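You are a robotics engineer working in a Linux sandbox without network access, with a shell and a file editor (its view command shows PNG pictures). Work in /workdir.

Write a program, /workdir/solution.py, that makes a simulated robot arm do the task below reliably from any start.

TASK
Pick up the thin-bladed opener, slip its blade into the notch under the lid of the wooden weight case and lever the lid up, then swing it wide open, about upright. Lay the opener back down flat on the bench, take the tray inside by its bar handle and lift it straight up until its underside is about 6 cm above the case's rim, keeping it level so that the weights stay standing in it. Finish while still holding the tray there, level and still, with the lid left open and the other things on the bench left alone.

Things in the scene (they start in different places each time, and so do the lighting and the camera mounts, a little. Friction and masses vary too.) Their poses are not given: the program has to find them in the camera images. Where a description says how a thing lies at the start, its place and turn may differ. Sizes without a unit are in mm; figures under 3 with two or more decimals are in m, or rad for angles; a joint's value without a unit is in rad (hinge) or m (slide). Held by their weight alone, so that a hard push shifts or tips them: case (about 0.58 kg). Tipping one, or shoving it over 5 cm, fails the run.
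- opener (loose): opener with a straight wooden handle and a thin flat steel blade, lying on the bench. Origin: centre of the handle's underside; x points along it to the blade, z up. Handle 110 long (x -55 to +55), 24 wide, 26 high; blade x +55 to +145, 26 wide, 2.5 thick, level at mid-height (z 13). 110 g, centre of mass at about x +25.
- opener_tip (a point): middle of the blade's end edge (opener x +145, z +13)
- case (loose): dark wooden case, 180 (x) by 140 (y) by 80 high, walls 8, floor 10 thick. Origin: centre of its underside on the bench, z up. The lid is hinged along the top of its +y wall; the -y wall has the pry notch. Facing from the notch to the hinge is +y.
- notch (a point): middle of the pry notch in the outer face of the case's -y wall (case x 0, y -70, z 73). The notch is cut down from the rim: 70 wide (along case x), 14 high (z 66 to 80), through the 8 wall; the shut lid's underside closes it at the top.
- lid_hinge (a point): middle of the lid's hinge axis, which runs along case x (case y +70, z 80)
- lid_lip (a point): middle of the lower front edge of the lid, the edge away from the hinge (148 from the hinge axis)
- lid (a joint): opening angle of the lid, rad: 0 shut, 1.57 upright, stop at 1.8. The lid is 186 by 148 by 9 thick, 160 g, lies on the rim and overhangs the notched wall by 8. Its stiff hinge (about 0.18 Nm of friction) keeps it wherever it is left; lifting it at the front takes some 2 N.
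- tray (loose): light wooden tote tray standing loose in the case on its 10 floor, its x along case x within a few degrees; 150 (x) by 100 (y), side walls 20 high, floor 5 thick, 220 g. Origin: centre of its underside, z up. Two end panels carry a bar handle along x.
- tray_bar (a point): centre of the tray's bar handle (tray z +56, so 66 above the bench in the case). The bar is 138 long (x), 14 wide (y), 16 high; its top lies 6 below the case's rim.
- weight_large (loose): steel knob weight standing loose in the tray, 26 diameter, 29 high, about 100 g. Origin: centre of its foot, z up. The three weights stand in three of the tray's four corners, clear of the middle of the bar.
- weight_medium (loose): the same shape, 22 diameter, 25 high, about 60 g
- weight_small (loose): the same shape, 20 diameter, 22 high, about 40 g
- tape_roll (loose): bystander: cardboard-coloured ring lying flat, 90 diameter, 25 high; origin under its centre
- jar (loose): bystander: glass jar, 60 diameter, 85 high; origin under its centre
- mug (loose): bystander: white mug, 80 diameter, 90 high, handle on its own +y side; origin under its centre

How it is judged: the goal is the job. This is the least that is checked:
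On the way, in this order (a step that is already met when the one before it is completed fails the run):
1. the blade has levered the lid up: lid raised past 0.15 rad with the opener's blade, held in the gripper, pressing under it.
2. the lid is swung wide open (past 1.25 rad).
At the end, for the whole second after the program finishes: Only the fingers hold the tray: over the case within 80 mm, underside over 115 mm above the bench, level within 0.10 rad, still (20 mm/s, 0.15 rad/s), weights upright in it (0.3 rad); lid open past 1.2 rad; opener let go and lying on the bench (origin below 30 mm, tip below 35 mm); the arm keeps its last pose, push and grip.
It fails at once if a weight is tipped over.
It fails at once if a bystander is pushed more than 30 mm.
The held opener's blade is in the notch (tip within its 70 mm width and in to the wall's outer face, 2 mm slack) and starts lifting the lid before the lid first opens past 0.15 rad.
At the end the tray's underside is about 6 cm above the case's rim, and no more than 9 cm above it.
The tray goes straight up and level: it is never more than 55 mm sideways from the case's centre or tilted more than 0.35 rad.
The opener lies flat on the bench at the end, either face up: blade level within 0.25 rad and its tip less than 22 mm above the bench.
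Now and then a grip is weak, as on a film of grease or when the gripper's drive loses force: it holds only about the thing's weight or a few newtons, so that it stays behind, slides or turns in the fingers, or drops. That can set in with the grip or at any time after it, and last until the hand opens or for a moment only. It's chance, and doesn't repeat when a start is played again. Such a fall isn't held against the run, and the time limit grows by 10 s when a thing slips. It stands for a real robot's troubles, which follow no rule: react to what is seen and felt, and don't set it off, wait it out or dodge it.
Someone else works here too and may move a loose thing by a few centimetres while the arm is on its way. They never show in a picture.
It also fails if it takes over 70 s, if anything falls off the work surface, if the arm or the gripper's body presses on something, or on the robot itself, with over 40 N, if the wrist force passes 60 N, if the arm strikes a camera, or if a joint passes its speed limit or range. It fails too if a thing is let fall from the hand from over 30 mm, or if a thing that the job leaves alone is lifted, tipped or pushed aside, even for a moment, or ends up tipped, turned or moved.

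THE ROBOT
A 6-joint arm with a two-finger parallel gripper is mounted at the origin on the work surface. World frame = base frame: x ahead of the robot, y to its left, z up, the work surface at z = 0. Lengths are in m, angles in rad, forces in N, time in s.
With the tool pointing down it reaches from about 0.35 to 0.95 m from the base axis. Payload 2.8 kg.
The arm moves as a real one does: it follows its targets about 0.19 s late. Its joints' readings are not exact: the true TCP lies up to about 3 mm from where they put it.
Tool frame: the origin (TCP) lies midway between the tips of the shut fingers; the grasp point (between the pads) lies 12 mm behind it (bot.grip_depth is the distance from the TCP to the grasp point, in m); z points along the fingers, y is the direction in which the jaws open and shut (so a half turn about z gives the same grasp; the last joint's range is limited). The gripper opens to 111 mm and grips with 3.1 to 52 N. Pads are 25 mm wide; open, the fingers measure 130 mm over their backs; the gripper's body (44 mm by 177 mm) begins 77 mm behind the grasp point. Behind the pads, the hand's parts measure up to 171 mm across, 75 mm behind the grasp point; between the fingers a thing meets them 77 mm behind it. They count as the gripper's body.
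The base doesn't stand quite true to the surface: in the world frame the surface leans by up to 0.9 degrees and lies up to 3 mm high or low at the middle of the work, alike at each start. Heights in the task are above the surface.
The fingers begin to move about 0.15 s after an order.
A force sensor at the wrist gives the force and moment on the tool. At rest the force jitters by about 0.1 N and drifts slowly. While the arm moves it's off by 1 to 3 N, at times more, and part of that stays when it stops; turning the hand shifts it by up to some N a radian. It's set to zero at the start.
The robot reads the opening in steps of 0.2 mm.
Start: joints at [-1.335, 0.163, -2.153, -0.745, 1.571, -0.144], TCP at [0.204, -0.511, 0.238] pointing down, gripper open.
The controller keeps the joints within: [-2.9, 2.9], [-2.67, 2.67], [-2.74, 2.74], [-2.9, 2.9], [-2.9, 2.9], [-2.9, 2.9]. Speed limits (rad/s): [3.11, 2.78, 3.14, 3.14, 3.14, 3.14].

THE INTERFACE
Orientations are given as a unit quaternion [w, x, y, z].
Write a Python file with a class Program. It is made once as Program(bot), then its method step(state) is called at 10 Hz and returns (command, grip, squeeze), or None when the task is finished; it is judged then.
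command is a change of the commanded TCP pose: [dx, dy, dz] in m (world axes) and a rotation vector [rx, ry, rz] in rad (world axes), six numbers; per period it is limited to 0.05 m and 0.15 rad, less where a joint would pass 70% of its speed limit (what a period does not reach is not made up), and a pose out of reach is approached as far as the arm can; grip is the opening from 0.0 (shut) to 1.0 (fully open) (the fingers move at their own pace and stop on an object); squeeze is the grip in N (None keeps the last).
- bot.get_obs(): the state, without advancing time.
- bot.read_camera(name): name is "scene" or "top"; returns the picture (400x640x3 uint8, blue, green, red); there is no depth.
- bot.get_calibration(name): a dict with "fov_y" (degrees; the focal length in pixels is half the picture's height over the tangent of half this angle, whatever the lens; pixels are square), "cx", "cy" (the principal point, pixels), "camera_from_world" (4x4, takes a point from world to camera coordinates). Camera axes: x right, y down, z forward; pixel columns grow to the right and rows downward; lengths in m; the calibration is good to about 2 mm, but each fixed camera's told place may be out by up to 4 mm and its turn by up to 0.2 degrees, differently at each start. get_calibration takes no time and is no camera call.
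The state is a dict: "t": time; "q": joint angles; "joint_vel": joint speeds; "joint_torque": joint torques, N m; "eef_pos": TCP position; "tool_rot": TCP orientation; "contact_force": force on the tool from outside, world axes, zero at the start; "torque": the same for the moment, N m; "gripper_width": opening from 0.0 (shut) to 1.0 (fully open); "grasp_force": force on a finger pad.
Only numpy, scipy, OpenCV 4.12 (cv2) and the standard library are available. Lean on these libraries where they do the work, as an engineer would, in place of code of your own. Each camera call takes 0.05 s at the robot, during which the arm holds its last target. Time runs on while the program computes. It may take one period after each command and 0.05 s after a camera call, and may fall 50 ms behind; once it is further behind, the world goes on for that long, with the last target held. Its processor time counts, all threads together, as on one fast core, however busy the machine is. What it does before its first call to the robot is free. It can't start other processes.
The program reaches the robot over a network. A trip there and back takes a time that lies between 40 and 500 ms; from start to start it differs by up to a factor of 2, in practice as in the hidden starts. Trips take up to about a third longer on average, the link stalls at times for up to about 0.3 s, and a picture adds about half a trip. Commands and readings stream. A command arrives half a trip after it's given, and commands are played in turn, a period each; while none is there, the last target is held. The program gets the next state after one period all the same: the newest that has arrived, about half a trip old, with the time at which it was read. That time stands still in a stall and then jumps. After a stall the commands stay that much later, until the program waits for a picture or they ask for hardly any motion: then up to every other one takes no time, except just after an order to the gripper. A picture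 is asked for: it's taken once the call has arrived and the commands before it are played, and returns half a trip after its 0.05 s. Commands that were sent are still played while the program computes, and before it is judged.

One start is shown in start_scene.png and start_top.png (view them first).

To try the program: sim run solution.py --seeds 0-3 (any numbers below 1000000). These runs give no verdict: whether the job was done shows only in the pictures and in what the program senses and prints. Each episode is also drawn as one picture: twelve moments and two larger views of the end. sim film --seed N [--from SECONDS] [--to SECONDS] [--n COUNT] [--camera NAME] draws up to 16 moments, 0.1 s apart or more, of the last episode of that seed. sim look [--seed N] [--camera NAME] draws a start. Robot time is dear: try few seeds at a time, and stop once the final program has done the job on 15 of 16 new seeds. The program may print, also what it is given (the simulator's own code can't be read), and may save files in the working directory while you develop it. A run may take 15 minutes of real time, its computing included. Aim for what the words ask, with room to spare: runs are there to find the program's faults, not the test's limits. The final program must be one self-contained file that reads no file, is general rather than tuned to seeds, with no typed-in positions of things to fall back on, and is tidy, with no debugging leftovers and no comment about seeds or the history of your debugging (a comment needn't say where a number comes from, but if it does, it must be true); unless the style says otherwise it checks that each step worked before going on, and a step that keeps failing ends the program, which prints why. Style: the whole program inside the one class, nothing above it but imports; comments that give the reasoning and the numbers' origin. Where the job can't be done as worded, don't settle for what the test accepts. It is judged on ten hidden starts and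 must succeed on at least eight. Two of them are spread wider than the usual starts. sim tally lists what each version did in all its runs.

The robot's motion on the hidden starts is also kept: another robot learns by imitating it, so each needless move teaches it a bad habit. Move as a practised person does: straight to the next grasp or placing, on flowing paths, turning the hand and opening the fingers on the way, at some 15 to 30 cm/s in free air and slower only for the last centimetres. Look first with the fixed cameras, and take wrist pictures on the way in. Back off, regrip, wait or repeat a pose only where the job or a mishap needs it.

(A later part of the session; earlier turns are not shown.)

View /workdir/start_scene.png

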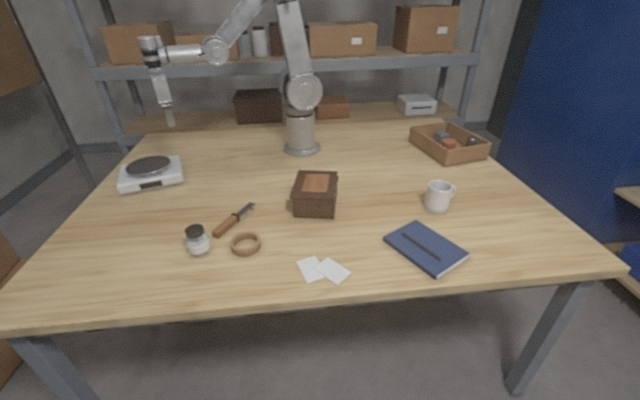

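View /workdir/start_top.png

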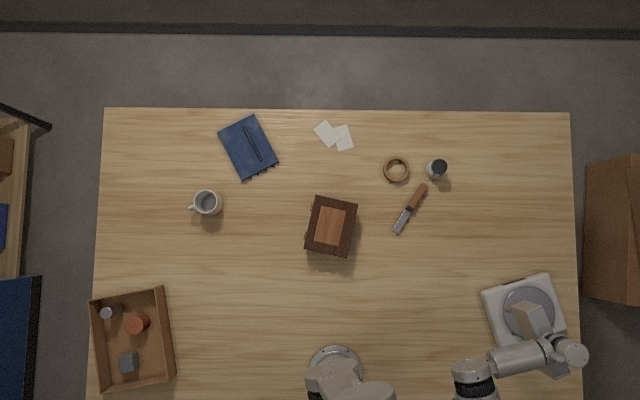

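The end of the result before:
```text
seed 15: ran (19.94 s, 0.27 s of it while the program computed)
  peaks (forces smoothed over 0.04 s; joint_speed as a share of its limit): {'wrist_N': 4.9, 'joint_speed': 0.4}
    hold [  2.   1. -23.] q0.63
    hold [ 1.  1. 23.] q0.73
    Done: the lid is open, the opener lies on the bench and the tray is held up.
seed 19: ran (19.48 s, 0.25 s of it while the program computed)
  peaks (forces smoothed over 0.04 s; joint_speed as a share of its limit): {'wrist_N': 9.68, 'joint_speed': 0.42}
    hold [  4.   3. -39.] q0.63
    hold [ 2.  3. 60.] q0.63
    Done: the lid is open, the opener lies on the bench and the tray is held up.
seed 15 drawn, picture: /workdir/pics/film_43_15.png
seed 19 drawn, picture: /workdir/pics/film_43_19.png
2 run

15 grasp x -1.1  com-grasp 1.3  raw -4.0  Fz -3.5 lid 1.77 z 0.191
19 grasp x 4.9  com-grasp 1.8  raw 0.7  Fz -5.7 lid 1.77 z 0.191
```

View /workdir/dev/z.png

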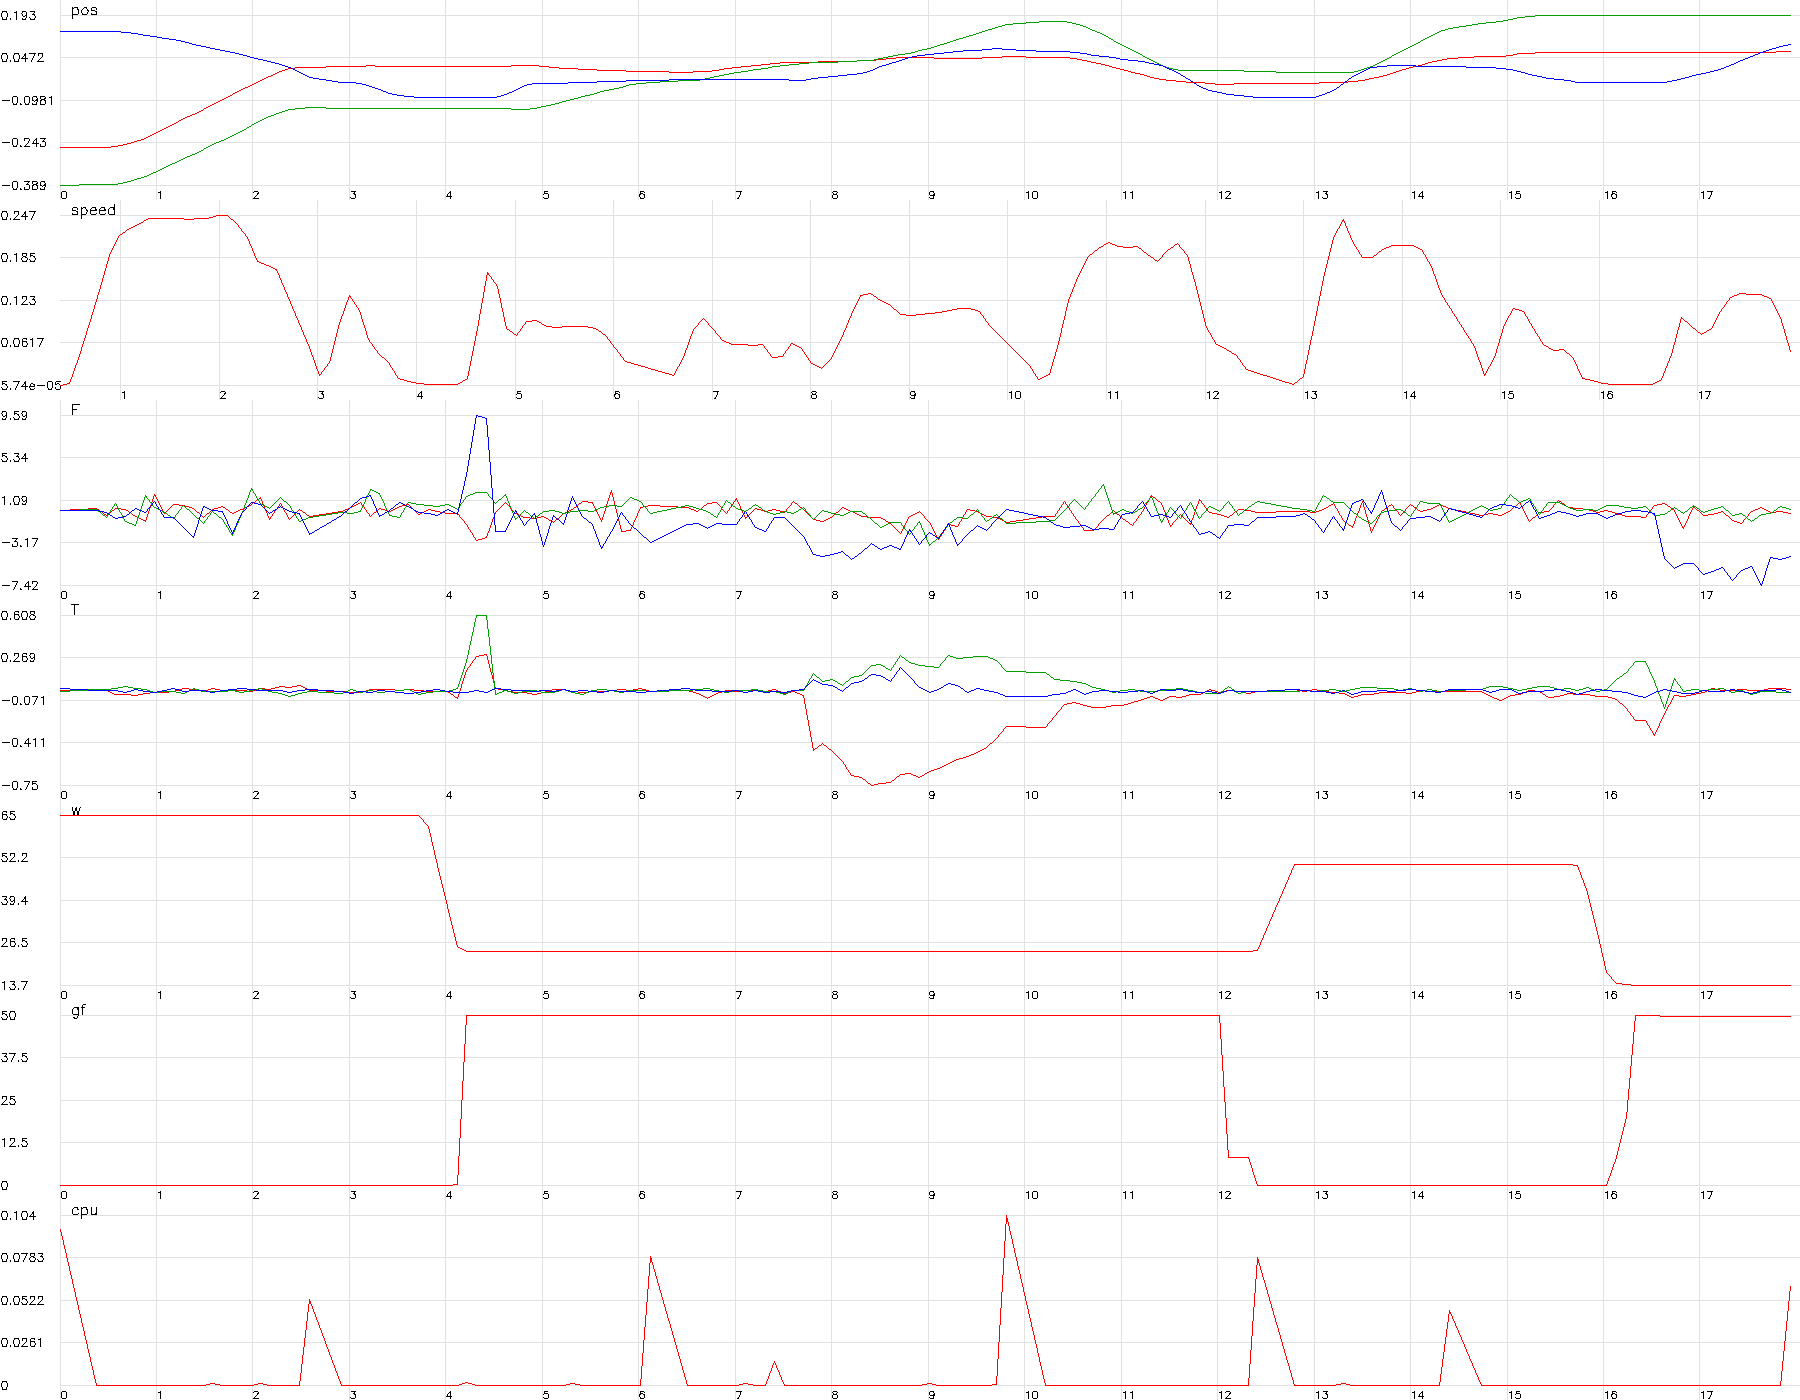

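```bash
cd /workdir; sed -n 1,440p solution.py
```

```bash
cd /workdir; sed -n 441,830p solution.py; awk 'length>120{print FILENAME":"FNR": "length}' solution.py
```

```text
import itertools
from types import SimpleNamespace

import cv2
import numpy as np
from scipy.optimize import least_squares
from scipy.spatial.transform import Rotation


class Program:
    """Levers the weight case open with the opener, lays the opener down and lifts the tray.

    The job is a generator that yields one hand pose per period. A pose is (x, y, z, yaw, pitch,
    roll) in the bench frame, whose z = 0 is the bench top; the case's pose has the lid angle as a
    seventh number. The hand frame is the tool frame turned over: origin at the TCP, z up the
    hand, y along the jaws. Things are found by fitting box models, with the sizes given in the
    task, to their outlines in the two fixed cameras.
    """

    DT = 0.1
    JAW = 0.111
    # Bench height at the base and its slope along x and y. The lean is the same at every start;
    # this plane was measured by touching the bench at five places and fits them within 0.4 mm.
    BENCH = (0.0022, -0.0018, -0.0037)
    ARM_OFFSET = 0.079  # the arm's plane passes this far from the base axis (from the start pose)
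    UP = np.array([0, 0, 1.0, 0, 0, 0])
    CORNERS = np.array(list(itertools.product((-1, 1), repeat=3)), float)
    RED, GREY, DARK, LIGHT = range(4)  # colour maps: handle, steel, case, tray

    TIP = np.array([0.145, 0, 0.013])
    # TCP in the opener's frame: just behind the centre of mass (x 25 mm), and high enough for
    # the gripper's body (88 mm above the TCP) to pass over the 90 mm things on the bench.
    HANDLE_GRIP = np.array([0.022, 0, 0.007])
    HINGE = np.array([0, 0.070, 0.080])
    # The tip bears on the lid this far from the hinge, i.e. 20 mm in from the wall's outer face.
    PRY_RADIUS = 0.120
    # The gripper's body reaches 88.5 mm to either side and the hinge is only 70 mm from the bar,
    # so the lid has to lean back a little: to just short of its stop at 1.8 rad.
    LID_GOAL, LID_ENOUGH = 1.76, 1.62
    # TCP heights for the tray: 13 mm down the bar (58 to 74 mm), then 130 mm higher, which
    # takes the underside from the case's floor (10 mm) to 60 mm above the rim (80 mm).
    BAR_GRIP, TRAY_LIFT = 0.061, 0.130
    # Against the bench the arm builds up some 30 N per mm. Things are therefore set down with a
    # soft grip, which lets them slide and turn in the fingers instead.
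    FIRM, SOFT = 50.0, 8.0
    FAST, SLOW = 0.28, 0.06

    class Failed(Exception):
        """A step cannot be done; the message says why."""

    def __init__(self, bot):
        self.bot = bot
        height, slope_x, slope_y = self.BENCH
        self.world_from_bench = self.frame([0, 0, height, 0, -slope_x, slope_y])
        self.shift = {"top": np.zeros(3), "scene": np.zeros(3)}  # corrections to the cameras' places
        self.state = bot.get_obs()
        self.home = self.target = self.hand_pose()
        self.pace = 0.0  # the speed at which the last move ended
        self.opening, self.squeeze = self.JAW, self.FIRM
        self.case = self.opener = self.tray = None
        self.lid_at_most = 0.0  # bound on the lid angle, from how far the blade has gone
        self.hold = None  # the hand's frame as seen from the thing that it holds
        self.camera_error = np.zeros(3)  # where the top camera sees a thing, less where the arm finds it
        self.balance = 0.0  # the loaded tray's centre of mass along its bar
        # A misread picture would be misread again after a fresh grip, whereas slips seldom repeat:
        # so each slip that is only seen, not felt, makes the next one need plainer evidence.
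        self.doubt = 1
        self.tall = self.clutter = None  # distance maps of the other things on the bench
        self.script = self.job()

    def step(self, state):
        self.state = state
        try:
            pose = next(self.script)
        except StopIteration:
            return None
        except self.Failed as why:
            print("Stopped:", why)
            return None
        old, new = (self.world_from_bench @ self.frame(p) for p in (self.target, pose))
        self.target = pose
        turn = Rotation.from_matrix(new[:3, :3] @ old[:3, :3].T).as_rotvec()
        return np.r_[new[:3, 3] - old[:3, 3], turn], self.opening / self.JAW, self.squeeze

    # ------------------------------------------------------------------ the job

    def job(self):
        self.survey(self.see())
        # Any mishap with the opener has the same cure: get it flat on the bench and grip it afresh.
        for _ in range(6):
            firm = yield from self.pick_opener()
            if self.on_edge():
                yield from self.roll_opener_flat()
                continue
            if firm and self.case[6] < self.LID_ENOUGH:
                yield from self.open_lid()
            flat = yield from self.put_opener_down()
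            if flat and self.case[6] >= self.LID_ENOUGH:
                break
        else:
            raise self.Failed("six tries have not left the lid open and the opener flat on the bench")
        for _ in range(4):
            if (yield from self.lift_tray()):
                print("Done: the lid is open, the opener lies on the bench and the tray is held up.")
                return
        raise self.Failed("four tries have not left the tray firm and level in the fingers")

    def pick_opener(self):
        """Grasp the handle from above. True if it is held firmly."""
        grasp = self.handle_grasp()
        self.opening = self.handle_opening()
        astride = np.linalg.norm(self.apply(np.linalg.inv(self.frame(grasp)), self.target[:3])[1:]) < 0.012
        legs = [(grasp, self.SLOW, 0)]
        if not astride:
            far = np.linalg.norm((grasp - self.target)[:2]) > 0.08 or self.target[2] < 0.04
            # Look again from just above the handle: it may have been moved in the meantime.
            yield from self.move(*self.hop(grasp + 0.05 * self.UP, max(0.115, grasp[2] + 0.06) if far else 0))
            if not self.track_opener(self.see()):
                yield from self.search_for_opener()
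                return False
            before, grasp, self.opening = grasp, self.handle_grasp(), self.handle_opening()
            legs = [(grasp + 0.02 * self.UP, 0.15, 0.005), (grasp, self.SLOW, 0)]
            if np.linalg.norm((grasp - before)[:2]) > 0.01:
                legs.insert(0, (grasp + 0.042 * self.UP, 0.15, 0.012))
        if not (yield from self.move(*legs, guard=self.bump_guard())):
            print("The fingers met something on the way to the handle.")
            yield from self.search_for_opener()
            return False
        yield from self.close(self.FIRM)
        # The jaws centre and align the handle, which leaves only its height, tilt and place along them.
        offset = self.pose_of(np.linalg.inv(self.frame(self.opener)) @ self.frame(self.hand_pose()))
        self.hold = self.frame([offset[0], 0, offset[2], np.pi * round(offset[3] / np.pi), offset[4], 0])
        yield from self.draw_blade_out()
        return self.gripping(0.024)

    def open_lid(self):
        """Work the lid with the blade, then look at how far it has come and how the opener sits."""
        trouble = yield from self.pry()
        if trouble:
            print(trouble)
        if self.holding():
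            yield from self.wait(0.1)
            views = self.see()
            self.track_case(views)
            self.track_hold(views)
            yield from self.draw_blade_out()

    def pry(self):
        """Slip the blade under the lid, lever it up and swing it open. Returns what went wrong, if anything."""
        legs = self.carry(self.plan_pry()[0])
        if not (yield from self.move(*legs, guard=lambda: not self.gripping(0.024))):
            return "The grip on the opener has given way."
        yield from self.wait(0.1)
        views = self.see()
        self.track_case(views)
        if not self.track_hold(views):
            self.doubt += 1
            return "The opener has slipped in the fingers."

        self.measure_camera_error(views[0])
        outside, inside, *arc = self.plan_pry()
        lid, rest = self.case[6], self.state["torque"]
        legs = (outside + 0.35 * (inside - outside), 0.15, 0.01), (inside, self.SLOW if lid < 0.3 else 0.12, 0)
        # 0.35 Nm at the wrist is about 1.5 N on the tip, too little to push the case away.
        blocked = lambda: np.linalg.norm(self.state["torque"] - rest) > 0.35 or not self.gripping(0.024)
        if not (yield from self.move(*legs, guard=blocked, stop=False)):
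            return "The blade did not slip in freely."

        legs = [(pose, 0.07 if count < 3 else 0.14, 0.005) for count, pose in enumerate(arc)]
        swung = yield from self.move(*legs, guard=self.lid_guard(rest, lid))
        self.lid_at_most = min(1.8, max(lid, self.tip_angle(self.target)) + 0.25)
        return None if swung else "The blade lost the lid."

    def lid_guard(self, rest, start):
        """Trips when the wrist stops feeling the lid on the blade, or feels far too much.

        Logged moments about the hinge's direction, with 0.02 Nm of noise: 0.3 Nm as the lid lifts,
        0.7 Nm at half swing, 0.5 Nm at 1.3 rad. Tilting the loaded hand adds 0.4 Nm per rad.
        """
        hinge, loads, light = self.frame(self.case)[:3, 0], [0.0], [False]

        def guard():
            hand = self.hand_pose()
            loads.append((rest - self.state["torque"]) @ hinge - 0.4 * abs(hand[4]))
            peak = np.minimum(loads[1:], loads[:-1]).max()
            light.append(start + 0.08 < self.tip_angle(hand) < 1.35 and loads[-1] < max(0.1, 0.45 * peak))
            return all(light[-2:]) or loads[-1] > 1.6 or not self.gripping(0.024)
        return guard

    def draw_blade_out(self):
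        """If the blade is under a lid that is not yet upright, draw it out along its own line."""
        opener = np.linalg.inv(self.frame(self.case)) @ self.held(self.target)
        tip, blade = self.apply(opener, self.TIP), opener[:3, 0]
        under = abs(tip[0]) < 0.1 and -0.095 < tip[1] < 0.08 and self.tip_angle(self.target) < self.case[6] + 0.08
        if self.holding() and under and self.case[6] < 1.4:
            back = -self.frame(self.case)[:3, :3] @ (blade * [1, 1, blade[2] < 0])  # never downwards
            length = min((tip[1] + 0.1) / max(blade[1], 0.1), 0.12)
            yield from self.move((self.target + np.r_[back * length, 0, 0, 0], 0.15, 0))

    def put_opener_down(self):
        """Lay the opener on the bench, or find it if it has left the fingers. True if it lies flat."""
        if self.opening > 0:
            return False
        if self.holding() and self.target[2] > 0.012:
            yield from self.lay_opener()
        if self.holding():
            self.opener = self.pose_of(self.held(self.target)) * [1, 1, 0, 1, 0, 0]
            flat = abs(self.width() - 0.024) < 0.001
            self.opening = 0.050
            yield from self.wait(0.2)
            views = self.see()  # while the fingers open
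            if self.track_opener(views):
                self.track_case(views)
                self.track_tray(views)
                return flat
        print("The opener has got away.")
        self.opening = 0.070
        yield from self.search_for_opener()
        return False

    def lay_opener(self):
        """Carry the held opener to a free spot and lower it onto the bench."""
        yaw = np.pi * round(self.pose_of(self.hold)[3] / np.pi)
        hold = self.frame([*self.HANDLE_GRIP, yaw, 0, 0])
        place = self.free_spot(hold)
        # If the opener has turned in the fingers, its low end lands first; the hand then goes down
        # on an arc about that end, which turns it flat again.
        tilt = self.pose_of(self.frame([0, 0, 0, yaw, 0, 0]) @ np.linalg.inv(self.hold))[4]
        arm = 0.123 if tilt > 0 else -0.077  # from the fingers to the tip, or to the handle's end
        landing = [self.hand_at(place @ self.frame([arm * (1 - np.cos(a)), 0, arm * np.sin(a), 0, 0, 0]) @ hold)
                   + 0.001 * self.UP for a in (np.linspace(tilt, 0, 6) if abs(tilt) > 0.15 else [0])]
        low = landing[-1] + 0.005 * self.UP
        legs = [*self.carry(landing[0] + 0.022 * self.UP), *[(pose, 0.1, 0.005) for pose in landing[:-1]], (low, self.SLOW, 0)]
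        if (yield from self.move(*legs, guard=lambda: not self.holding(), stop=False)):
            # Soften only now: should it slip out, the fingers are already down on both sides of it.
            self.squeeze = self.SOFT
            yield from self.move((landing[-1], self.SLOW, 0))
            self.hold = hold

    def roll_opener_flat(self):
        """Turn over an opener that has fallen onto its side.

        The hand cannot lie down next to the bench, but the handle tips by itself beyond 0.83 rad
        (26 mm by 24 mm). Held by the upright blade, it can be rolled that far about its lower edge.
        """
        print("The opener lies on its side.")
        if self.target[2] > 0.012 or self.leaning_room(self.held(self.target)).max() < 0.04:
            yield from self.lay_opener()
        opener = self.frame(self.pose_of(self.held(self.target)) * [1, 1, 0, 1, 0, 0])
        side = (-1, 1)[np.argmax(self.leaning_room(opener))]
        yaw = np.pi * round(self.pose_of(self.hold)[3] / np.pi)

        def rolled(angle, away=0.0, up=0.0):
            edge = opener @ self.frame([0, side * (0.013 + away), up, 0, 0, -side * angle])
            return self.hand_at(edge @ self.frame([0.078, -side * 0.013, 0.013, yaw, 0, 0]))
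        yield from self.release()
        yield from self.move((rolled(0), 0.12, 0))
        yield from self.close(2 * self.SOFT)
        # At 0.88 rad the gripper's body is 6 mm off the bench. It has to be met with the edge down.
        yield from self.move(*[(rolled(angle, 0, -0.001), 0.2 if angle < 0.7 else 0.08, 0.005)
                               for angle in np.linspace(0.11, 0.88, 8)])
        yield from self.wait(0.3)
        # Barely open and leave sideways, so that the upper finger nudges the blade on over.
        self.opening = 0.007
        yield from self.wait(0.1)
        yield from self.move((rolled(0.88, 0.04), self.SLOW, 0.005), (rolled(0.7, 0.05, 0.04), 0.2, 0.02),
                             (rolled(0, 0.01, 0.05), 0.25, 0))
        self.opener = self.pose_of(opener @ self.frame([0, side * 0.025, 0, 0, 0, 0]))

    def search_for_opener(self):
        """Lift the arm out of the cameras' way and look for the opener wherever it has come to rest."""
        homeward = (self.home - self.target)[:2]
        aside = np.r_[self.target[:2] + homeward * 0.25 / max(0.25, np.linalg.norm(homeward)), 0.2, self.target[3], 0, 0]
        yield from self.move(*self.hop(aside, 0.14))
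        views = self.see()
        self.track_case(views)
        self.find_opener(views)

    def lift_tray(self):
        """Grasp the bar and lift the tray. True if it then hangs firm and level in the fingers."""
        self.opening = 0.050
        grasp = self.bar_grasp()
        legs = [(grasp, self.SLOW, 0)]
        if np.linalg.norm((grasp - self.target)[:2]) > 0.02:
            # Come in from the front, below the lid's top edge, and look again 30 mm short of the bar.
            before = self.frame(self.case)
            front = grasp + np.r_[-0.03 * before[:3, 1], 0, 0, 0] + 0.05 * self.UP
            yield from self.move(*self.hop(front, front[2] + 0.005))
            self.track_case(self.see())
            self.tray = self.pose_of(self.frame(self.case) @ np.linalg.inv(before) @ self.frame(self.tray))
            grasp = self.bar_grasp()
            legs = [(grasp + 0.035 * self.UP, 0.15, 0.02), (grasp, self.SLOW, 0)]
        if not (yield from self.move(*legs, guard=self.bump_guard())):
            print("The hand met something on the way to the bar.")
            yield from self.search_for_tray()
            return False
        # Tighten by stages, so that the leaning jaws do not jerk the tray.
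        yield from self.close(self.SOFT)
        self.squeeze = 20.0
        yield self.target
        yield from self.close(self.FIRM)
        if not self.gripping(0.014):
            print("The grip on the bar is not sound.")
            yield from self.release()
            return False
        offset = self.pose_of(np.linalg.inv(self.frame(self.tray)) @ self.frame(self.hand_pose()))
        self.hold = self.frame([offset[0], 0, offset[2], 0, 0, 0])

        # The lid leans away, so after 40 mm there is room for the hand to stand upright.
        upright = grasp * [1, 1, 1, 1, 0, 0]
        legs = (upright + 0.04 * self.UP, 0.08, 0.01), (upright + self.TRAY_LIFT * self.UP, 0.14, 0)
        if (yield from self.move(*legs, guard=lambda: not self.gripping(0.014))):
            yield from self.wait(0.2)
            views = self.see()
            self.track_case(views)
            if self.case[6] < 1.3:
                raise self.Failed("the lid has not stayed open")
            if not self.track_held_tray(views):
                self.doubt += 1
            elif self.gripping(0.014):
                return True

        risen = self.target[2] - grasp[2]
        if self.width() < 0.011:
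            print("The tray has slipped out of the fingers.")
        else:
            print("The tray is not held firmly and level; setting it down to grip again.")
            # A tilted tray hangs off to one side: centre it over the case until it is below the rim.
            hanging = self.pose_of(self.held(self.target))
            centred = upright + np.r_[self.tray[:2] - hanging[:2], 0, 0, 0, 0] * (abs(hanging[4]) > 0.05)
            legs = [(centred + height * self.UP, 0.12, 0.01) for height in (0.11, 0.06) if height < risen]
            if risen > 0.012:
                legs += [(grasp + 0.009 * self.UP, 0.07, 0)]
                yield from self.move(*legs, guard=lambda: self.width() < 0.011)
            if self.width() >= 0.011:
                self.squeeze = self.SOFT
                yield from self.move((grasp + 0.001 * self.UP, 0.04, 0), guard=self.bump_guard())
        yield from self.release()
        if risen > 0.05:
            yield from self.search_for_tray()
        return False

    def search_for_tray(self):
        """Move the hand out in front of the case, from where the top camera can see into it."""
        aside = self.hand_at(self.frame(self.case) @ self.frame([0, -0.22, 0.13, 0, 0, 0]))
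        yield from self.move(*self.hop(aside, 0.13))
        views = self.see()
        self.track_case(views)
        self.track_tray(views)

    # ------------------------------------------------------------------ where the hand goes

    def handle_grasp(self):
        """Of the two grasps half a turn apart, the one with less turning up to the notch."""
        def cost(grasp):
            half_turns = round((grasp[3] - self.opener[3]) / np.pi)
            pry = self.hand_at(self.frame([*self.case[:3], self.case[3] + np.pi * (0.5 + half_turns), 0, 0]))
            past_limit = abs(grasp[3] - self.wrist_centre(grasp)) > 2.7
            return abs(grasp[3] - self.target[3]) + abs(pry[3] - grasp[3]) + 10 * past_limit
        pad = self.apply(self.frame(self.opener), self.HANDLE_GRIP)
        pad[2] = max(pad[2], self.HANDLE_GRIP[2] + 0.012 * abs(self.opener[4]))
        opener = self.frame([*pad, self.opener[3], np.clip(self.opener[4], -0.5, 0.5), 0])
        grasp = min((self.hand_at(opener @ self.frame([0, 0, 0, yaw, 0, 0])) for yaw in (0, np.pi)), key=cost)
        if self.elbow_room([grasp])[0] < -0.01:
            raise self.Failed("the opener lies too close to the base to be reached")
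        return grasp

    def handle_opening(self):
        """23 mm to spare on either side of the handle; less if the 10 mm fingers would meet the case."""
        pad = self.apply(np.linalg.inv(self.frame(self.case)) @ self.frame(self.opener), self.HANDLE_GRIP)
        gap = np.linalg.norm(np.maximum(np.abs(pad[:2]) - [0.093, 0.078], 0))
        return np.clip(2 * (gap - 0.013), 0.038, 0.070)

    def on_lid(self, angle):
        """Case y and z of the tip when the blade's upper face (1.25 mm above it) bears on the lid."""
        return self.HINGE[1:] + self.PRY_RADIUS * np.array([-np.cos(angle), np.sin(angle)]) - [0, 0.00125]

    def under_lid(self):
        """Where the tip comes in: 7 mm under the lid, which with the lid shut is mid-notch."""
        angle = max(0, self.case[6] - 0.08)  # a part-open lid's angle is measured to within this
        return self.on_lid(angle) + [0, 0.00125] - 0.007 * np.array([np.sin(angle), np.cos(angle)])

    def held(self, hand):
        """Frame of the held thing for a hand pose, or for an array of them."""
        return self.frame(hand) @ np.linalg.inv(self.hold)

    def tip_angle(self, hand):
        """The lid angle at which the lid would rest on the held opener's tip."""
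        tip = self.apply(np.linalg.inv(self.frame(self.case)) @ self.held(hand), self.TIP) - self.HINGE
        return np.arctan2(tip[2], -tip[1])

    def blade_at(self, tip, lift, skew):
        """Hand pose that puts the tip at case (0, y, z), the blade tilted up by lift and turned by skew."""
        blade = self.frame(self.case) @ self.frame([0, *tip, np.pi / 2 + skew, -lift, 0])
        return self.hand_at(blade @ self.frame([*-self.TIP, 0, 0, 0]) @ self.hold)

    def pry_poses(self, skew):
        """Hand poses in front of the case, with the tip under the lid, and along the lid's swing."""
        lid, inside = self.case[6], self.under_lid()
        # The tip first stops 42 mm short of the lid's lip for a last look, clear even of a moved case.
        poses = [self.blade_at([-0.120, inside[1]], 0, skew), self.blade_at(inside, 0, skew)]
        # It then follows the lid's own arc, so it does not slide and the case is not dragged. At
        # first the blade tilts up by 0.2 rad, as a lever, while the handle stays low.
        for angle in np.linspace(lid + 0.03, self.LID_GOAL, 18):
            poses.append(self.blade_at(self.on_lid(angle), min(0.2, 0.6 * (angle - lid)),
                                       skew * np.clip(1.7 - angle, 0, 1)))
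        return np.array(poses)

    def plan_pry(self):
        """Come in square to the wall, unless a tall thing or the elbow's limit is in the handle's way.

        At a skew of 0.5 rad the blade still has 9 mm to spare in the notch.
        """
        best = None
        for skew in (0, 0.15, -0.15, 0.3, -0.3, 0.4, -0.4, 0.5, -0.5):
            poses = self.pry_poses(skew)
            spare = min(self.room(self.tall, self.held(poses[:2])).min() - 0.03, self.elbow_room(poses).min())
            if best is None or spare > best[0]:
                best = spare, poses
            if spare > 0.005:
                break
        return best[1]

    def free_spot(self, hold):
        """The opener's frame at a clear place in front of the case, with little detour."""
        poses = self.grid(np.arange(-0.21, 0.1, 0.03), np.arange(-0.39, -0.22, 0.03), [0],
                          np.pi / 2 + np.arange(-0.4, 1.7, 0.4), [0], [0])
        frames = self.frame(self.case) @ self.frame(poses)
        hands = (frames @ hold)[:, :2, 3]
        # 55 mm from the opener's axis leaves room for the open fingers and for a thing moved a little.
        room = np.minimum(self.room(self.clutter, frames), self.room_to_case(frames) - 0.005)
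        reach = np.linalg.norm(hands, axis=1)
        cost = (np.linalg.norm(hands - self.case[:2], axis=1) + 0.02 * np.abs(poses[:, 3] - 2.3)
                + 10 * np.maximum(0, 0.055 - room) + (reach < 0.41) + (reach > 0.80))
        return frames[np.argmin(cost)]

    def bar_grasp(self):
        """Hand pose on the bar, leaning just enough to keep the gripper's body 5 mm off the lid.

        It is over the centre of mass, so that the tray hangs level even in a poor grip.
```

```text
        """
        case = self.frame(self.case)
        tray = self.pose_of(np.linalg.inv(case) @ self.frame(self.tray))
        x = tray[0] + self.balance - self.camera_error @ case[:3, 0]
        # The tray has 12 mm of play: closing the jaws may draw it to 4 mm in front of the middle.
        y = np.clip(tray[1], -0.007, -0.004)
        # The body's edge is 88.5 mm to the side of the TCP and 88.5 mm above it.
        lid_y = self.HINGE[1] + (self.BAR_GRIP + 0.0885 - self.HINGE[2]) * np.tan(self.case[6] - np.pi / 2)
        lean = np.clip((y + 0.0885 + 0.005 - lid_y) / 0.1, 0, 0.12)
        return self.hand_at(case @ self.frame([x, y, self.BAR_GRIP, 0, 0, lean]))

    def leaning_room(self, opener):
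        """Clearance for a hand that leans over to the opener's right, and to its left."""
        rooms = []
        for side in (-1, 1):
            frames = opener @ self.frame(self.grid([0.04], side * np.arange(0.05, 0.26, 0.04), [0], [0], [0], [0]))
            room = min(self.room(self.clutter, frames[:4]).min(), self.room(self.tall, frames).min(),
                       self.room_to_case(frames).min())
            # Leaning towards the base would bring the forearm down to the bench.
            inward = -side * opener[:2, 1] @ opener[:2, 3] / np.linalg.norm(opener[:2, 3])
            rooms.append(min(room, 0.1) if inward < 0.6 else -1)
        return np.array(rooms)

    def hop(self, goal, height):
        """Legs of a rounded path to the goal that keeps the TCP at least at the given height between."""
        legs = []
        for end in (self.target, goal):
            if end[2] < height - 0.01:
                legs.append((end + (height - end[2]) * self.UP, self.FAST, 0.6 * (height - end[2])))
        return legs + [(goal, 0.2 if legs and goal[2] < height - 0.01 else self.FAST, 0)]

    def carry(self, goal):
        """Legs that take the held opener to the goal: low if the way is clear, else over everything."""
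        frames = self.held(np.linspace(self.target, goal, 15))
        ends = self.apply(frames[-1], [[-0.055, 0, 0], self.TIP])
        hanging = goal[2] - ends[:, 2].min()
        clear = self.room(self.tall, frames).min() > 0.035 and self.room_to_case(frames).min() > 0.035
        return self.hop(goal, hanging + (0.045 if clear else 0.105))

    def room(self, distances, frames):
        """Least distance from the opener's axis to a thing in a distance map, for each frame."""
        axis = self.apply(frames, self.grid(np.linspace(-0.055, 0.145, 9), [0], [0]))
        return self.sample(distances, (axis[..., 1::-1] + [0.8, 0]) / 0.005).min(axis=1)

    def room_to_case(self, frames):
        axis = self.apply(np.linalg.inv(self.frame(self.case)) @ frames, self.grid(np.linspace(-0.055, 0.145, 9), [0], [0]))
        return np.linalg.norm(np.maximum(np.abs(axis[..., :2]) - [0.093, 0.078], 0), axis=2).min(axis=1)

    # ------------------------------------------------------------------ moving and feeling

    def move(self, *legs, guard=None, stop=True):
        """Follow legs of (pose, speed, corner radius) in one flowing move. False if the guard trips.

        With stop=False the move ends at the slow speed, for the next one to carry on from.
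        """
        scale = np.array([1, 1, 1, 0.22, 0.22, 0.22])  # m per rad: keeps turns under 0.15 rad a period
        accel = 0.7
        length = lambda change: np.linalg.norm(change * scale, axis=-1) + 1e-9
        points, speeds = [self.target[None]], [[self.pace]]
        u = np.linspace(0, 1, 21)[1:, None]
        for (corner, speed, radius), following in itertools.zip_longest(legs, legs[1:]):
            start = points[-1][-1]
            enter = corner + (start - corner) * min(radius / length(start - corner), 1) * (following is not None)
            points.append(start + u * (enter - start))
            speeds.append(np.full(len(u), speed))
            if following:
                leave = corner + (following[0] - corner) * min(radius / length(following[0] - corner), 0.5)
                points.append((1 - u) ** 2 * enter + 2 * u * (1 - u) * corner + u ** 2 * leave)
                speeds.append(np.linspace(speed, following[1], len(u)))
        points, speeds = np.vstack(points), np.concatenate(speeds)
        # Go round what is too close to the base: the controller would lose that part of the move.
        for _ in range(3):
            short = np.maximum(0, -self.elbow_room(points[1:]))[:, None]
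            points[1:, :2] *= 1 + short / np.linalg.norm(points[1:, :2], axis=1, keepdims=True)
        distinct = np.r_[True, length(np.diff(points, axis=0)) > 1e-7]
        points, speeds = points[distinct], speeds[distinct]
        if len(points) < 3:
            return True
        steps = length(np.diff(points, axis=0))
        heading = np.diff(points, axis=0) / steps[:, None]
        curvature = length(np.diff(heading, axis=0)) * 2 / (steps[1:] + steps[:-1])
        speeds[1:-1] = np.minimum(speeds[1:-1], np.sqrt(1.5 * accel / curvature))
        self.pace = speeds[-1] = 0 if stop else self.SLOW
        along = np.r_[0, np.cumsum(steps)]
        speeds = np.sqrt((speeds ** 2 + 2 * accel * np.abs(along[:, None] - along)).min(axis=1))
        times = np.r_[0, np.cumsum(2 * steps / (speeds[1:] + speeds[:-1]))]
        for now in np.linspace(0, times[-1], int(np.ceil(times[-1] / self.DT)) + 1)[1:]:
            yield np.array([np.interp(now, times, column) for column in points.T])
            if guard and guard():
                # The target is some 0.3 s ahead of what was felt: take it back to that place.
                self.pace, back = 0, self.hand_pose() - self.target
                count = int(length(back) / 0.03) + 1
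                for _ in range(count):
                    yield self.target + back / count
                return False
        return True

    def wait(self, seconds):
        for _ in range(round(seconds / self.DT)):
            yield self.target

    def close(self, squeeze):
        """Shut the jaws and wait until the pads feel the grip, or meet, or it is plain that neither will be."""
        self.opening, self.squeeze = 0.0, squeeze
        for _ in range(12):
            yield self.target
            if self.state["grasp_force"] > 0.7 * squeeze or self.width() < 0.001:
                return

    def release(self):
        self.opening = 0.050
        for _ in range(10):
            yield self.target
            if self.width() > 0.032:
                return

    def bump_guard(self):
        """Trips on 8 N, well clear of the 1 to 3 N by which the sensor is off in motion."""
        rest = self.state["contact_force"]
        return lambda: np.linalg.norm(self.state["contact_force"] - rest) > 8

    def width(self):
        return self.state["gripper_width"] * self.JAW

    def holding(self):
        return self.opening == 0 and 0.018 < self.width() < 0.038

    def on_edge(self):
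        """The handle is 24 mm wide and 26 mm high, so the jaws tell whether it lies on its side."""
        return self.holding() and 0.025 < self.width() < 0.028

    def gripping(self, thickness):
        return abs(self.width() - thickness) < 0.004 and self.state["grasp_force"] > 0.5 * self.squeeze

    def hand_pose(self):
        tool = np.eye(4)
        tool[:3, :3] = Rotation.from_quat(self.state["tool_rot"], scalar_first=True).as_matrix() * [1, -1, -1]
        tool[:3, 3] = self.state["eef_pos"]
        return self.hand_at(np.linalg.solve(self.world_from_bench, tool))

    def wrist_centre(self, pose):
        """Hand yaw with the last joint at zero."""
        return np.arctan2(pose[1], pose[0]) - np.arcsin(self.ARM_OFFSET / np.hypot(pose[0], pose[1]))

    def elbow_room(self, poses):
        """How far the hand poses are from folding the elbow to its limit, in m; negative past it.

        Link sizes are fitted to logged joint readings: joint 5 is 232 mm above the TCP, joint 4 is
        219 mm behind that, and it can come within 166 mm of the shoulder, which is 297 mm up.
        """
        up = self.frame(poses)[:, :3, 2]
        wrist = np.asarray(poses)[:, :3] + 0.232 * up
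        radius = np.linalg.norm(wrist[:, :2], axis=1)
        lean = np.arcsin(np.sum(up[:, :2] * wrist[:, :2], axis=1) / radius)
        out = np.sqrt(radius ** 2 - self.ARM_OFFSET ** 2) - 0.219 * np.cos(lean)
        return np.hypot(out, wrist[:, 2] + 0.219 * np.sin(lean) - 0.297) - 0.168

    def hand_at(self, frame):
        """A hand frame as a pose whose yaw is counted so that no move crosses the last joint's limit."""
        pose = self.pose_of(frame)
        pose[3] -= 2 * np.pi * round((pose[3] - self.wrist_centre(pose)) / (2 * np.pi))
        return pose

    # ------------------------------------------------------------------ finding things

    def survey(self, views):
        """Find the case and the opener, and map what else stands on the bench."""
        self.find_case(views)
        self.find_opener(views)
        top = views[0]
        cells = self.grid(np.arange(220) * 0.005, np.arange(320) * 0.005 - 0.8, [0.03])
        pixels = self.project(top, cells).reshape(220, 320, 2)
        known = self.cover(top, self.case_boxes(self.case) + self.opener_boxes(self.opener)) | top.hidden
        other = self.sample(cv2.dilate(known, np.ones((11, 11), np.uint8)), pixels) == 0
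        # The jar and the mug are grey; the ring has nearly the bench's colour, but unlike a
        # shadow it makes narrow dark or red lines.
        grey = self.sample(top.maps[self.GREY], pixels) > 0.5
        lines = cv2.morphologyEx(top.maps[self.DARK] + 0.5 * top.maps[self.RED], cv2.MORPH_TOPHAT, np.ones((7, 7)))
        self.tall, self.clutter = (0.005 * cv2.distanceTransform(np.uint8(~(thing & other)), cv2.DIST_L2, 5)
                                   for thing in (grey, grey | (self.sample(lines, pixels) > 0.33)))

    def find_case(self, views):
        top = views[0]
        red = cv2.morphologyEx(np.uint8(top.maps[self.RED] > 0.3), cv2.MORPH_CLOSE, np.ones((3, 3), np.uint8))
        red = cv2.morphologyEx(red, cv2.MORPH_OPEN, np.ones((11, 11), np.uint8))
        blobs = [cv2.minAreaRect(np.float32(self.unproject(top, contour[:, 0], 0.089)[:, :2]))
                 for contour in cv2.findContours(red, cv2.RETR_EXTERNAL, cv2.CHAIN_APPROX_NONE)[0]]
        misfit = lambda blob: abs(max(blob[1]) - 0.186) + abs(min(blob[1]) - 0.148)
        if not blobs or misfit(min(blobs, key=misfit)) > 0.1:
            raise self.Failed("no lid-sized red-brown thing is in the top picture")
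        centre, size, degrees = min(blobs, key=misfit)
        # The outline leaves half a turn open; the notch is taken to face the robot's right, not its left.
        yaw = (np.radians(degrees + 90 * (size[0] < size[1])) + np.pi / 2) % np.pi - np.pi / 2
        self.case = np.array([*centre, 0, yaw, 0, 0, 0])
        self.track_case(views[:1])
        # Each camera's told pose is some mm out. Shift both to agree on the case, trusting the
        # scene camera less along x, which it sees foreshortened.
        seen = [self.case, self.fit(views[1:], self.case_boxes, self.case, [0.01, 0.01, 0, 0, 0, 0, 0])[0]]
        self.case = seen[0] + (seen[1] - seen[0]) * [0.3, 0.55, 0, 0, 0, 0, 0]
        for view, pose in zip(views, seen):
            self.shift[view.name] = (pose - self.case)[:3]
            self.aim(view)

    def track_case(self, views):
        """Update the case's pose, allowing for a shift of some cm, and the lid angle if it can have changed."""
        def agreement(lid):
            boxes = self.case_boxes(np.r_[self.case[:6], lid])
            return sum(np.sum(edge.weight - 0.6) for view in views for edge in self.edges(view, boxes, (), 1.5))
        if self.lid_at_most > 0 and self.case[6] < self.LID_ENOUGH:
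            self.case[6] = max(np.arange(0, self.lid_at_most, 0.08), key=agreement)
        shifts = np.arange(-0.06, 0.061, 0.0075)
        poses = self.case[:6] + self.grid(shifts, shifts, [0], np.arange(-0.3, 0.31, 0.1), [0], [0])
        frames = self.frame(poses)
        score = sum(self.match(view, frames, self.outline_probes(view)) for view in views)
        guess = np.r_[poses[score.argmax()], self.case[6]]
        self.case, quality = self.fit(views, self.case_boxes, guess, [0.01, 0.01, 0, 0.1, 0, 0, 0.1 * (self.lid_at_most > 0)])
        self.case[6] = max(self.case[6], 0)
        if quality < 0.3:
            raise self.Failed("the case cannot be made out in the pictures")

    def find_opener(self, views):
        """Search the whole reach: every narrow red spot may be the handle, every narrow grey one the blade."""
        top, case = views[0], self.case_boxes(self.case)
        poses = []
        for colour, x in ((self.RED, 0.0), (self.GREY, 0.1)):
            narrow = cv2.morphologyEx(np.clip(top.maps[colour], 0, 1), cv2.MORPH_TOPHAT, np.ones((13, 13), np.uint8))
            narrow = (cv2.blur(narrow, (3, 3)) * (top.hidden == 0))[::3, ::3]
            pixels = np.argwhere(narrow > 0.25)
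            spots = self.unproject(top, 3 * pixels[:, ::-1], 0.02)
            within = (spots[:, 0] > 0.25) & (np.abs(spots[:, 1]) < 0.62) & (np.linalg.norm(spots, axis=1) < 0.95)
            spots = spots[within][np.argsort(-narrow[tuple(pixels.T)][within])[:200]]
            for yaw in np.arange(48) * np.pi / 24:
                poses.append(np.c_[spots[:, :2] - x * np.array([np.cos(yaw), np.sin(yaw)]),
                                   np.tile([0, yaw, 0, 0], (len(spots), 1))])
        poses = np.vstack(poses)
        if not len(poses):
            raise self.Failed("the opener is nowhere to be seen")
        pose = poses[self.match(top, self.frame(poses), self.opener_probes()).argmax()]
        # It may have fallen onto something: try heights along the top camera's ray, and tilts.
        middle = self.apply(self.frame(pose), [0.045, 0, 0.013])
        tries = self.grid(np.arange(0, 0.1, 0.006), np.arange(-0.9, 0.91, 0.1), [-0.01, 0, 0.01])
        tries = tries[tries[:, 0] + 0.008 > 0.1 * np.abs(np.sin(tries[:, 1]))]  # both ends above the bench
        ray = (top.eye - middle) / (top.eye - middle)[2]
        frames = self.frame([[*(middle + height * ray), pose[3], pitch, 0] for height, pitch, _ in tries])
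        frames[:, :3, 3] += (frames[:, :3, :3] @ [-0.045, 0, -0.013]) + tries[:, 2:] * frames[:, :3, 0]
        score = sum(self.match(view, frames, self.opener_probes()) for view in views) / 2
        flat = (tries[:, 0] == 0) & (np.abs(tries[:, 1]) < 0.01)
        best = np.argmax(score + 0.12 * flat)
        if score[best] < 0.25:
            raise self.Failed("the opener is nowhere to be seen")
        spread = [0.01, 0.01, 0, 0.1, 0, 0] if flat[best] else [0.01, 0.01, 0.01, 0.1, 0.1, 0]
        self.opener, _ = self.fit(views, self.opener_boxes, self.pose_of(frames[best]), spread, case)

    def track_opener(self, views):
        """Update the resting opener's pose, allowing for a shift of some cm. False if it is not there."""
        shifts = np.arange(-0.06, 0.061, 0.006)
        poses = self.opener + self.grid(shifts, shifts, [0], np.arange(-0.48, 0.49, 0.12), [0], [0])
        frames = self.frame(poses)
        score = sum(self.match(view, frames, self.opener_probes()) for view in views) / 2
        pose, _ = self.fit(views, self.opener_boxes, poses[score.argmax()], [0.01, 0.01, 0, 0.1, 0, 0],
                           self.case_boxes(self.case))
        # The hand hides most of it from above, so the earlier, clearer sighting stands unless it has moved.
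        if np.linalg.norm((pose - self.opener)[:2]) > 0.007 or abs(pose[3] - self.opener[3]) > 0.12:
            self.opener = pose
        return score.max() > 0.2

    def track_hold(self, views):
        """Measure how the opener sits in the fingers. True if it has not turned or sunk."""
        pad = self.frame([*self.pose_of(self.hold)[:2], 0.016, 0, 0, 0])
        gripped = self.held(views[-1].hand) @ pad
        placed = lambda slip: gripped @ self.frame(slip) @ np.linalg.inv(pad)
        slips = self.grid(np.arange(-0.03, 0.031, 0.006), [0], [-0.008, -0.004, 0, 0.004], [0],
                          np.arange(-1.3, 1.55, 0.05), [0])
        # A tilt shows from the side; from above it looks like a blade partly hidden by the lid.
        score = sum(share * self.match(view, placed(slips), self.opener_probes()) for share, view in zip((0.15, 1), views))
        guess = slips[np.argmax(score - np.abs(slips) @ [1, 0, 5, 0, 0, 0] - 0.03 * (np.abs(slips[:, 4]) > 0.01))]
        slip, _ = self.fit(views, lambda p: self.opener_boxes(self.pose_of(placed(p))), guess,
                           [0.01, 0.004, 0.002, 0, 0.1, 0], self.case_boxes(self.case))
        # The arm knows the blade's height better than the cameras do (they are good to some 4 mm
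        # at the tip), so a small reading corrects only its place along the handle.
        steady = abs(slip[4]) < 0.09 * self.doubt and abs(slip[2] - 0.123 * slip[4]) < 0.010 * self.doubt
        slip *= [1, 0, not steady, 0, not steady, 0]
        self.hold = pad @ np.linalg.inv(self.frame(slip)) @ np.linalg.inv(pad) @ self.hold
        return steady and abs(slip[0]) < 0.025

    def measure_camera_error(self, top):
        """The held opener is centred in the jaws, so any sideways offset in the picture is the camera's."""
        opener = self.held(top.hand)
        model = lambda offset: self.opener_boxes(self.pose_of(opener @ self.frame(offset)))
        self.camera_error = opener[:3, 1] * self.fit([top], model, np.zeros(6), [0.01, 0.01, 0, 0, 0, 0])[0][1]

    def track_tray(self, views):
        """Locate the tray in the open case, where it has only some 10 mm of play."""
        if self.case[6] < self.LID_ENOUGH:
            return
        case = self.frame(self.case)
        walls = [self.box(case, x, y, (0, 80)) for x, y in (((-90, -82), (-70, 70)), ((82, 90), (-70, 70)),
                                                            ((-90, 90), (-70, -62)), ((-90, 90), (62, 70)))]
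        self.tray, quality = self.fit(views[:1], self.tray_boxes, self.case[:6] + 0.010 * self.UP,
                                      [0.005, 0.007, 0, 0.05, 0, 0], walls + self.case_boxes(self.case)[1:])
        if quality < 0.15:
            raise self.Failed("the tray is not to be seen standing in the case")
        # The pictures show the weights about 45 mm along and 29 mm across from the tray's middle. The
        # more grey a corner has, the heavier its weight: that gives the centre of mass along the bar.
        corners = self.grid([-0.045, 0.045], [-0.029, 0.029], [0.02])
        patches = corners[:, None] + self.grid(np.linspace(-0.018, 0.018, 13), np.linspace(-0.014, 0.014, 11), [0])
        pixels = self.project(views[0], self.apply(self.frame(self.tray), patches))
        grey = np.clip(self.sample(views[0].maps[self.GREY], pixels), 1e-6, 0.5)
        places = np.average(patches[..., 0], weights=grey, axis=1)
        self.balance = places[np.argsort(grey.sum(axis=1))] @ [0, 40, 60, 100] / 420

    def track_held_tray(self, views):
        """Measure how the tray hangs in the fingers. True if it is level.

        It is as light as the bench, so no one colour outlines it. Instead all its edges are laid
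        over the pictures at a range of tilts, and scored by the change in brightness across them.
        """
        pad = self.frame([self.hold[0, 3], 0, 0.057, 0, 0, 0])
        gripped = self.held(views[-1].hand) @ pad
        boxes = self.tray_boxes(self.pose_of(gripped @ np.linalg.inv(pad)))
        near = np.arange(-0.005, 0.0051, 0.0025)
        slips = self.grid(near, near, near - 0.0025, [0], np.sinh(np.arange(-10, 11) * 0.16) / 2.6, [0])
        moves = gripped @ self.frame(slips) @ np.linalg.inv(gripped)
        scores = []
        for view, box in itertools.product(views, boxes):
            _, points, _, normal, clear = self.trace(view, box, creases=True)
            for other in boxes[1:]:
                clear &= self.ray_entry(view.eye, points, other, -0.001) > 0.999
            if clear.any():
                pixels = self.project(view, self.apply(moves, points[clear][::2]))
                sides = [self.sample(view.maps[self.LIGHT], pixels + side * normal[clear][::2]) for side in (-0.8, 0.8)]
                scores.append(np.tanh(np.abs(sides[0] - sides[1]) / 0.25))
        score = np.hstack(scores).mean(axis=1)
        level = np.abs(slips[:, 4]) < 0.07
        best = np.argmax(score * (1 + 0.04 * self.doubt * level))
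        self.hold = pad @ np.linalg.inv(self.frame(slips[best] * [0, 0, 1, 0, 1, 0])) @ np.linalg.inv(pad) @ self.hold
        return level[best]

    # ------------------------------------------------------------------ models (sizes in mm)

    def box(self, frame, x, y, z, colour=None):
        span = np.array([x, y, z]) / 1000
        centred = frame.copy()
        centred[:3, 3] = self.apply(frame, span.mean(axis=1))
        return SimpleNamespace(frame=centred, half=(span[:, 1] - span[:, 0]) / 2, colour=colour)

    def case_boxes(self, pose):
        case = self.frame(pose)
        lid = case @ self.frame([*self.HINGE, 0, 0, -pose[6]])
        return [self.box(case, (-90, 90), (-70, 70), (0, 80), self.DARK),
                self.box(lid, (-93, 93), (-148, 0), (0, 9), self.DARK)]

    def opener_boxes(self, pose):
        opener = self.frame(pose)  # the pictures show a dark ferrule on the handle's last 14 mm
        return [self.box(opener, (-55, 41), (-12, 12), (0, 26), self.RED),
                self.box(opener, (41, 55), (-12, 12), (0, 26), self.DARK),
                self.box(opener, (55, 145), (-13, 13), (11.75, 14.25), self.GREY)]

    def tray_boxes(self, pose):
        tray = self.frame(pose)  # the end panels' width is taken from pictures
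        return [self.box(tray, (-75, 75), (-50, 50), (0, 20), self.LIGHT),
                self.box(tray, (-69, 69), (-7, 7), (48, 64), self.LIGHT),
                self.box(tray, (-75, -69), (-20, 20), (20, 64), self.LIGHT),
                self.box(tray, (69, 75), (-20, 20), (20, 64), self.LIGHT)]

    def robot_boxes(self, pose):
        """Generous boxes round the fingers, the gripper's body and the forearm, sized from pictures."""
        hand, gap = self.frame(pose), self.width() * 500
        wrist = self.apply(hand, [0, 0, 0.30])
        arm = self.frame([*wrist, np.arctan2(-wrist[1], -wrist[0]), 0, 0])
        return [self.box(hand, (-18, 18), (gap - 3, gap + 16), (-4, 90)),
                self.box(hand, (-18, 18), (-gap - 16, 3 - gap), (-4, 90)),
                self.box(hand, (-28, 28), (-95, 95), (82, 190)),
                self.box(arm, (-40, 170), (-45, 45), (-110, 60)),
                self.box(arm, (150, 500), (-80, 100), (-50, 60))]

    def opener_probes(self):
        """(points, colour, weight): red along the handle, grey along the blade, neither next to them."""
        on_axis = lambda xs: self.grid(xs, [0], [0.013])
        return [(on_axis(np.linspace(-0.05, 0.04, 6)), self.RED, 0.55),
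                (on_axis(np.linspace(0.06, 0.138, 6)), self.GREY, 0.45),
                (np.vstack([self.grid([-0.04, 0, 0.035], [-0.034, 0.034], [0.013]), on_axis([-0.078, 0.07])]), self.RED, -0.4),
                (np.vstack([self.grid([0.08, 0.13], [-0.03, 0.03], [0.013]), on_axis([0.025, 0.16])]), self.GREY, -0.3)]

    def outline_probes(self, view):
        """Probes for the case: dark 2 pixels inside its outline in this view, not dark 2 pixels outside."""
        boxes = self.case_boxes(self.case)
        edges = self.edges(view, boxes, (), 2)
        points = np.vstack([self.apply(boxes[e.index].frame, e.local) for e in edges])[::3]
        normals = np.vstack([e.normal for e in edges])[::3]
solution.py:233: 127
solution.py:273: 121
solution.py:486: 124
solution.py:656: 126
solution.py:715: 123
solution.py:822: 127
solution.py:889: 123
```

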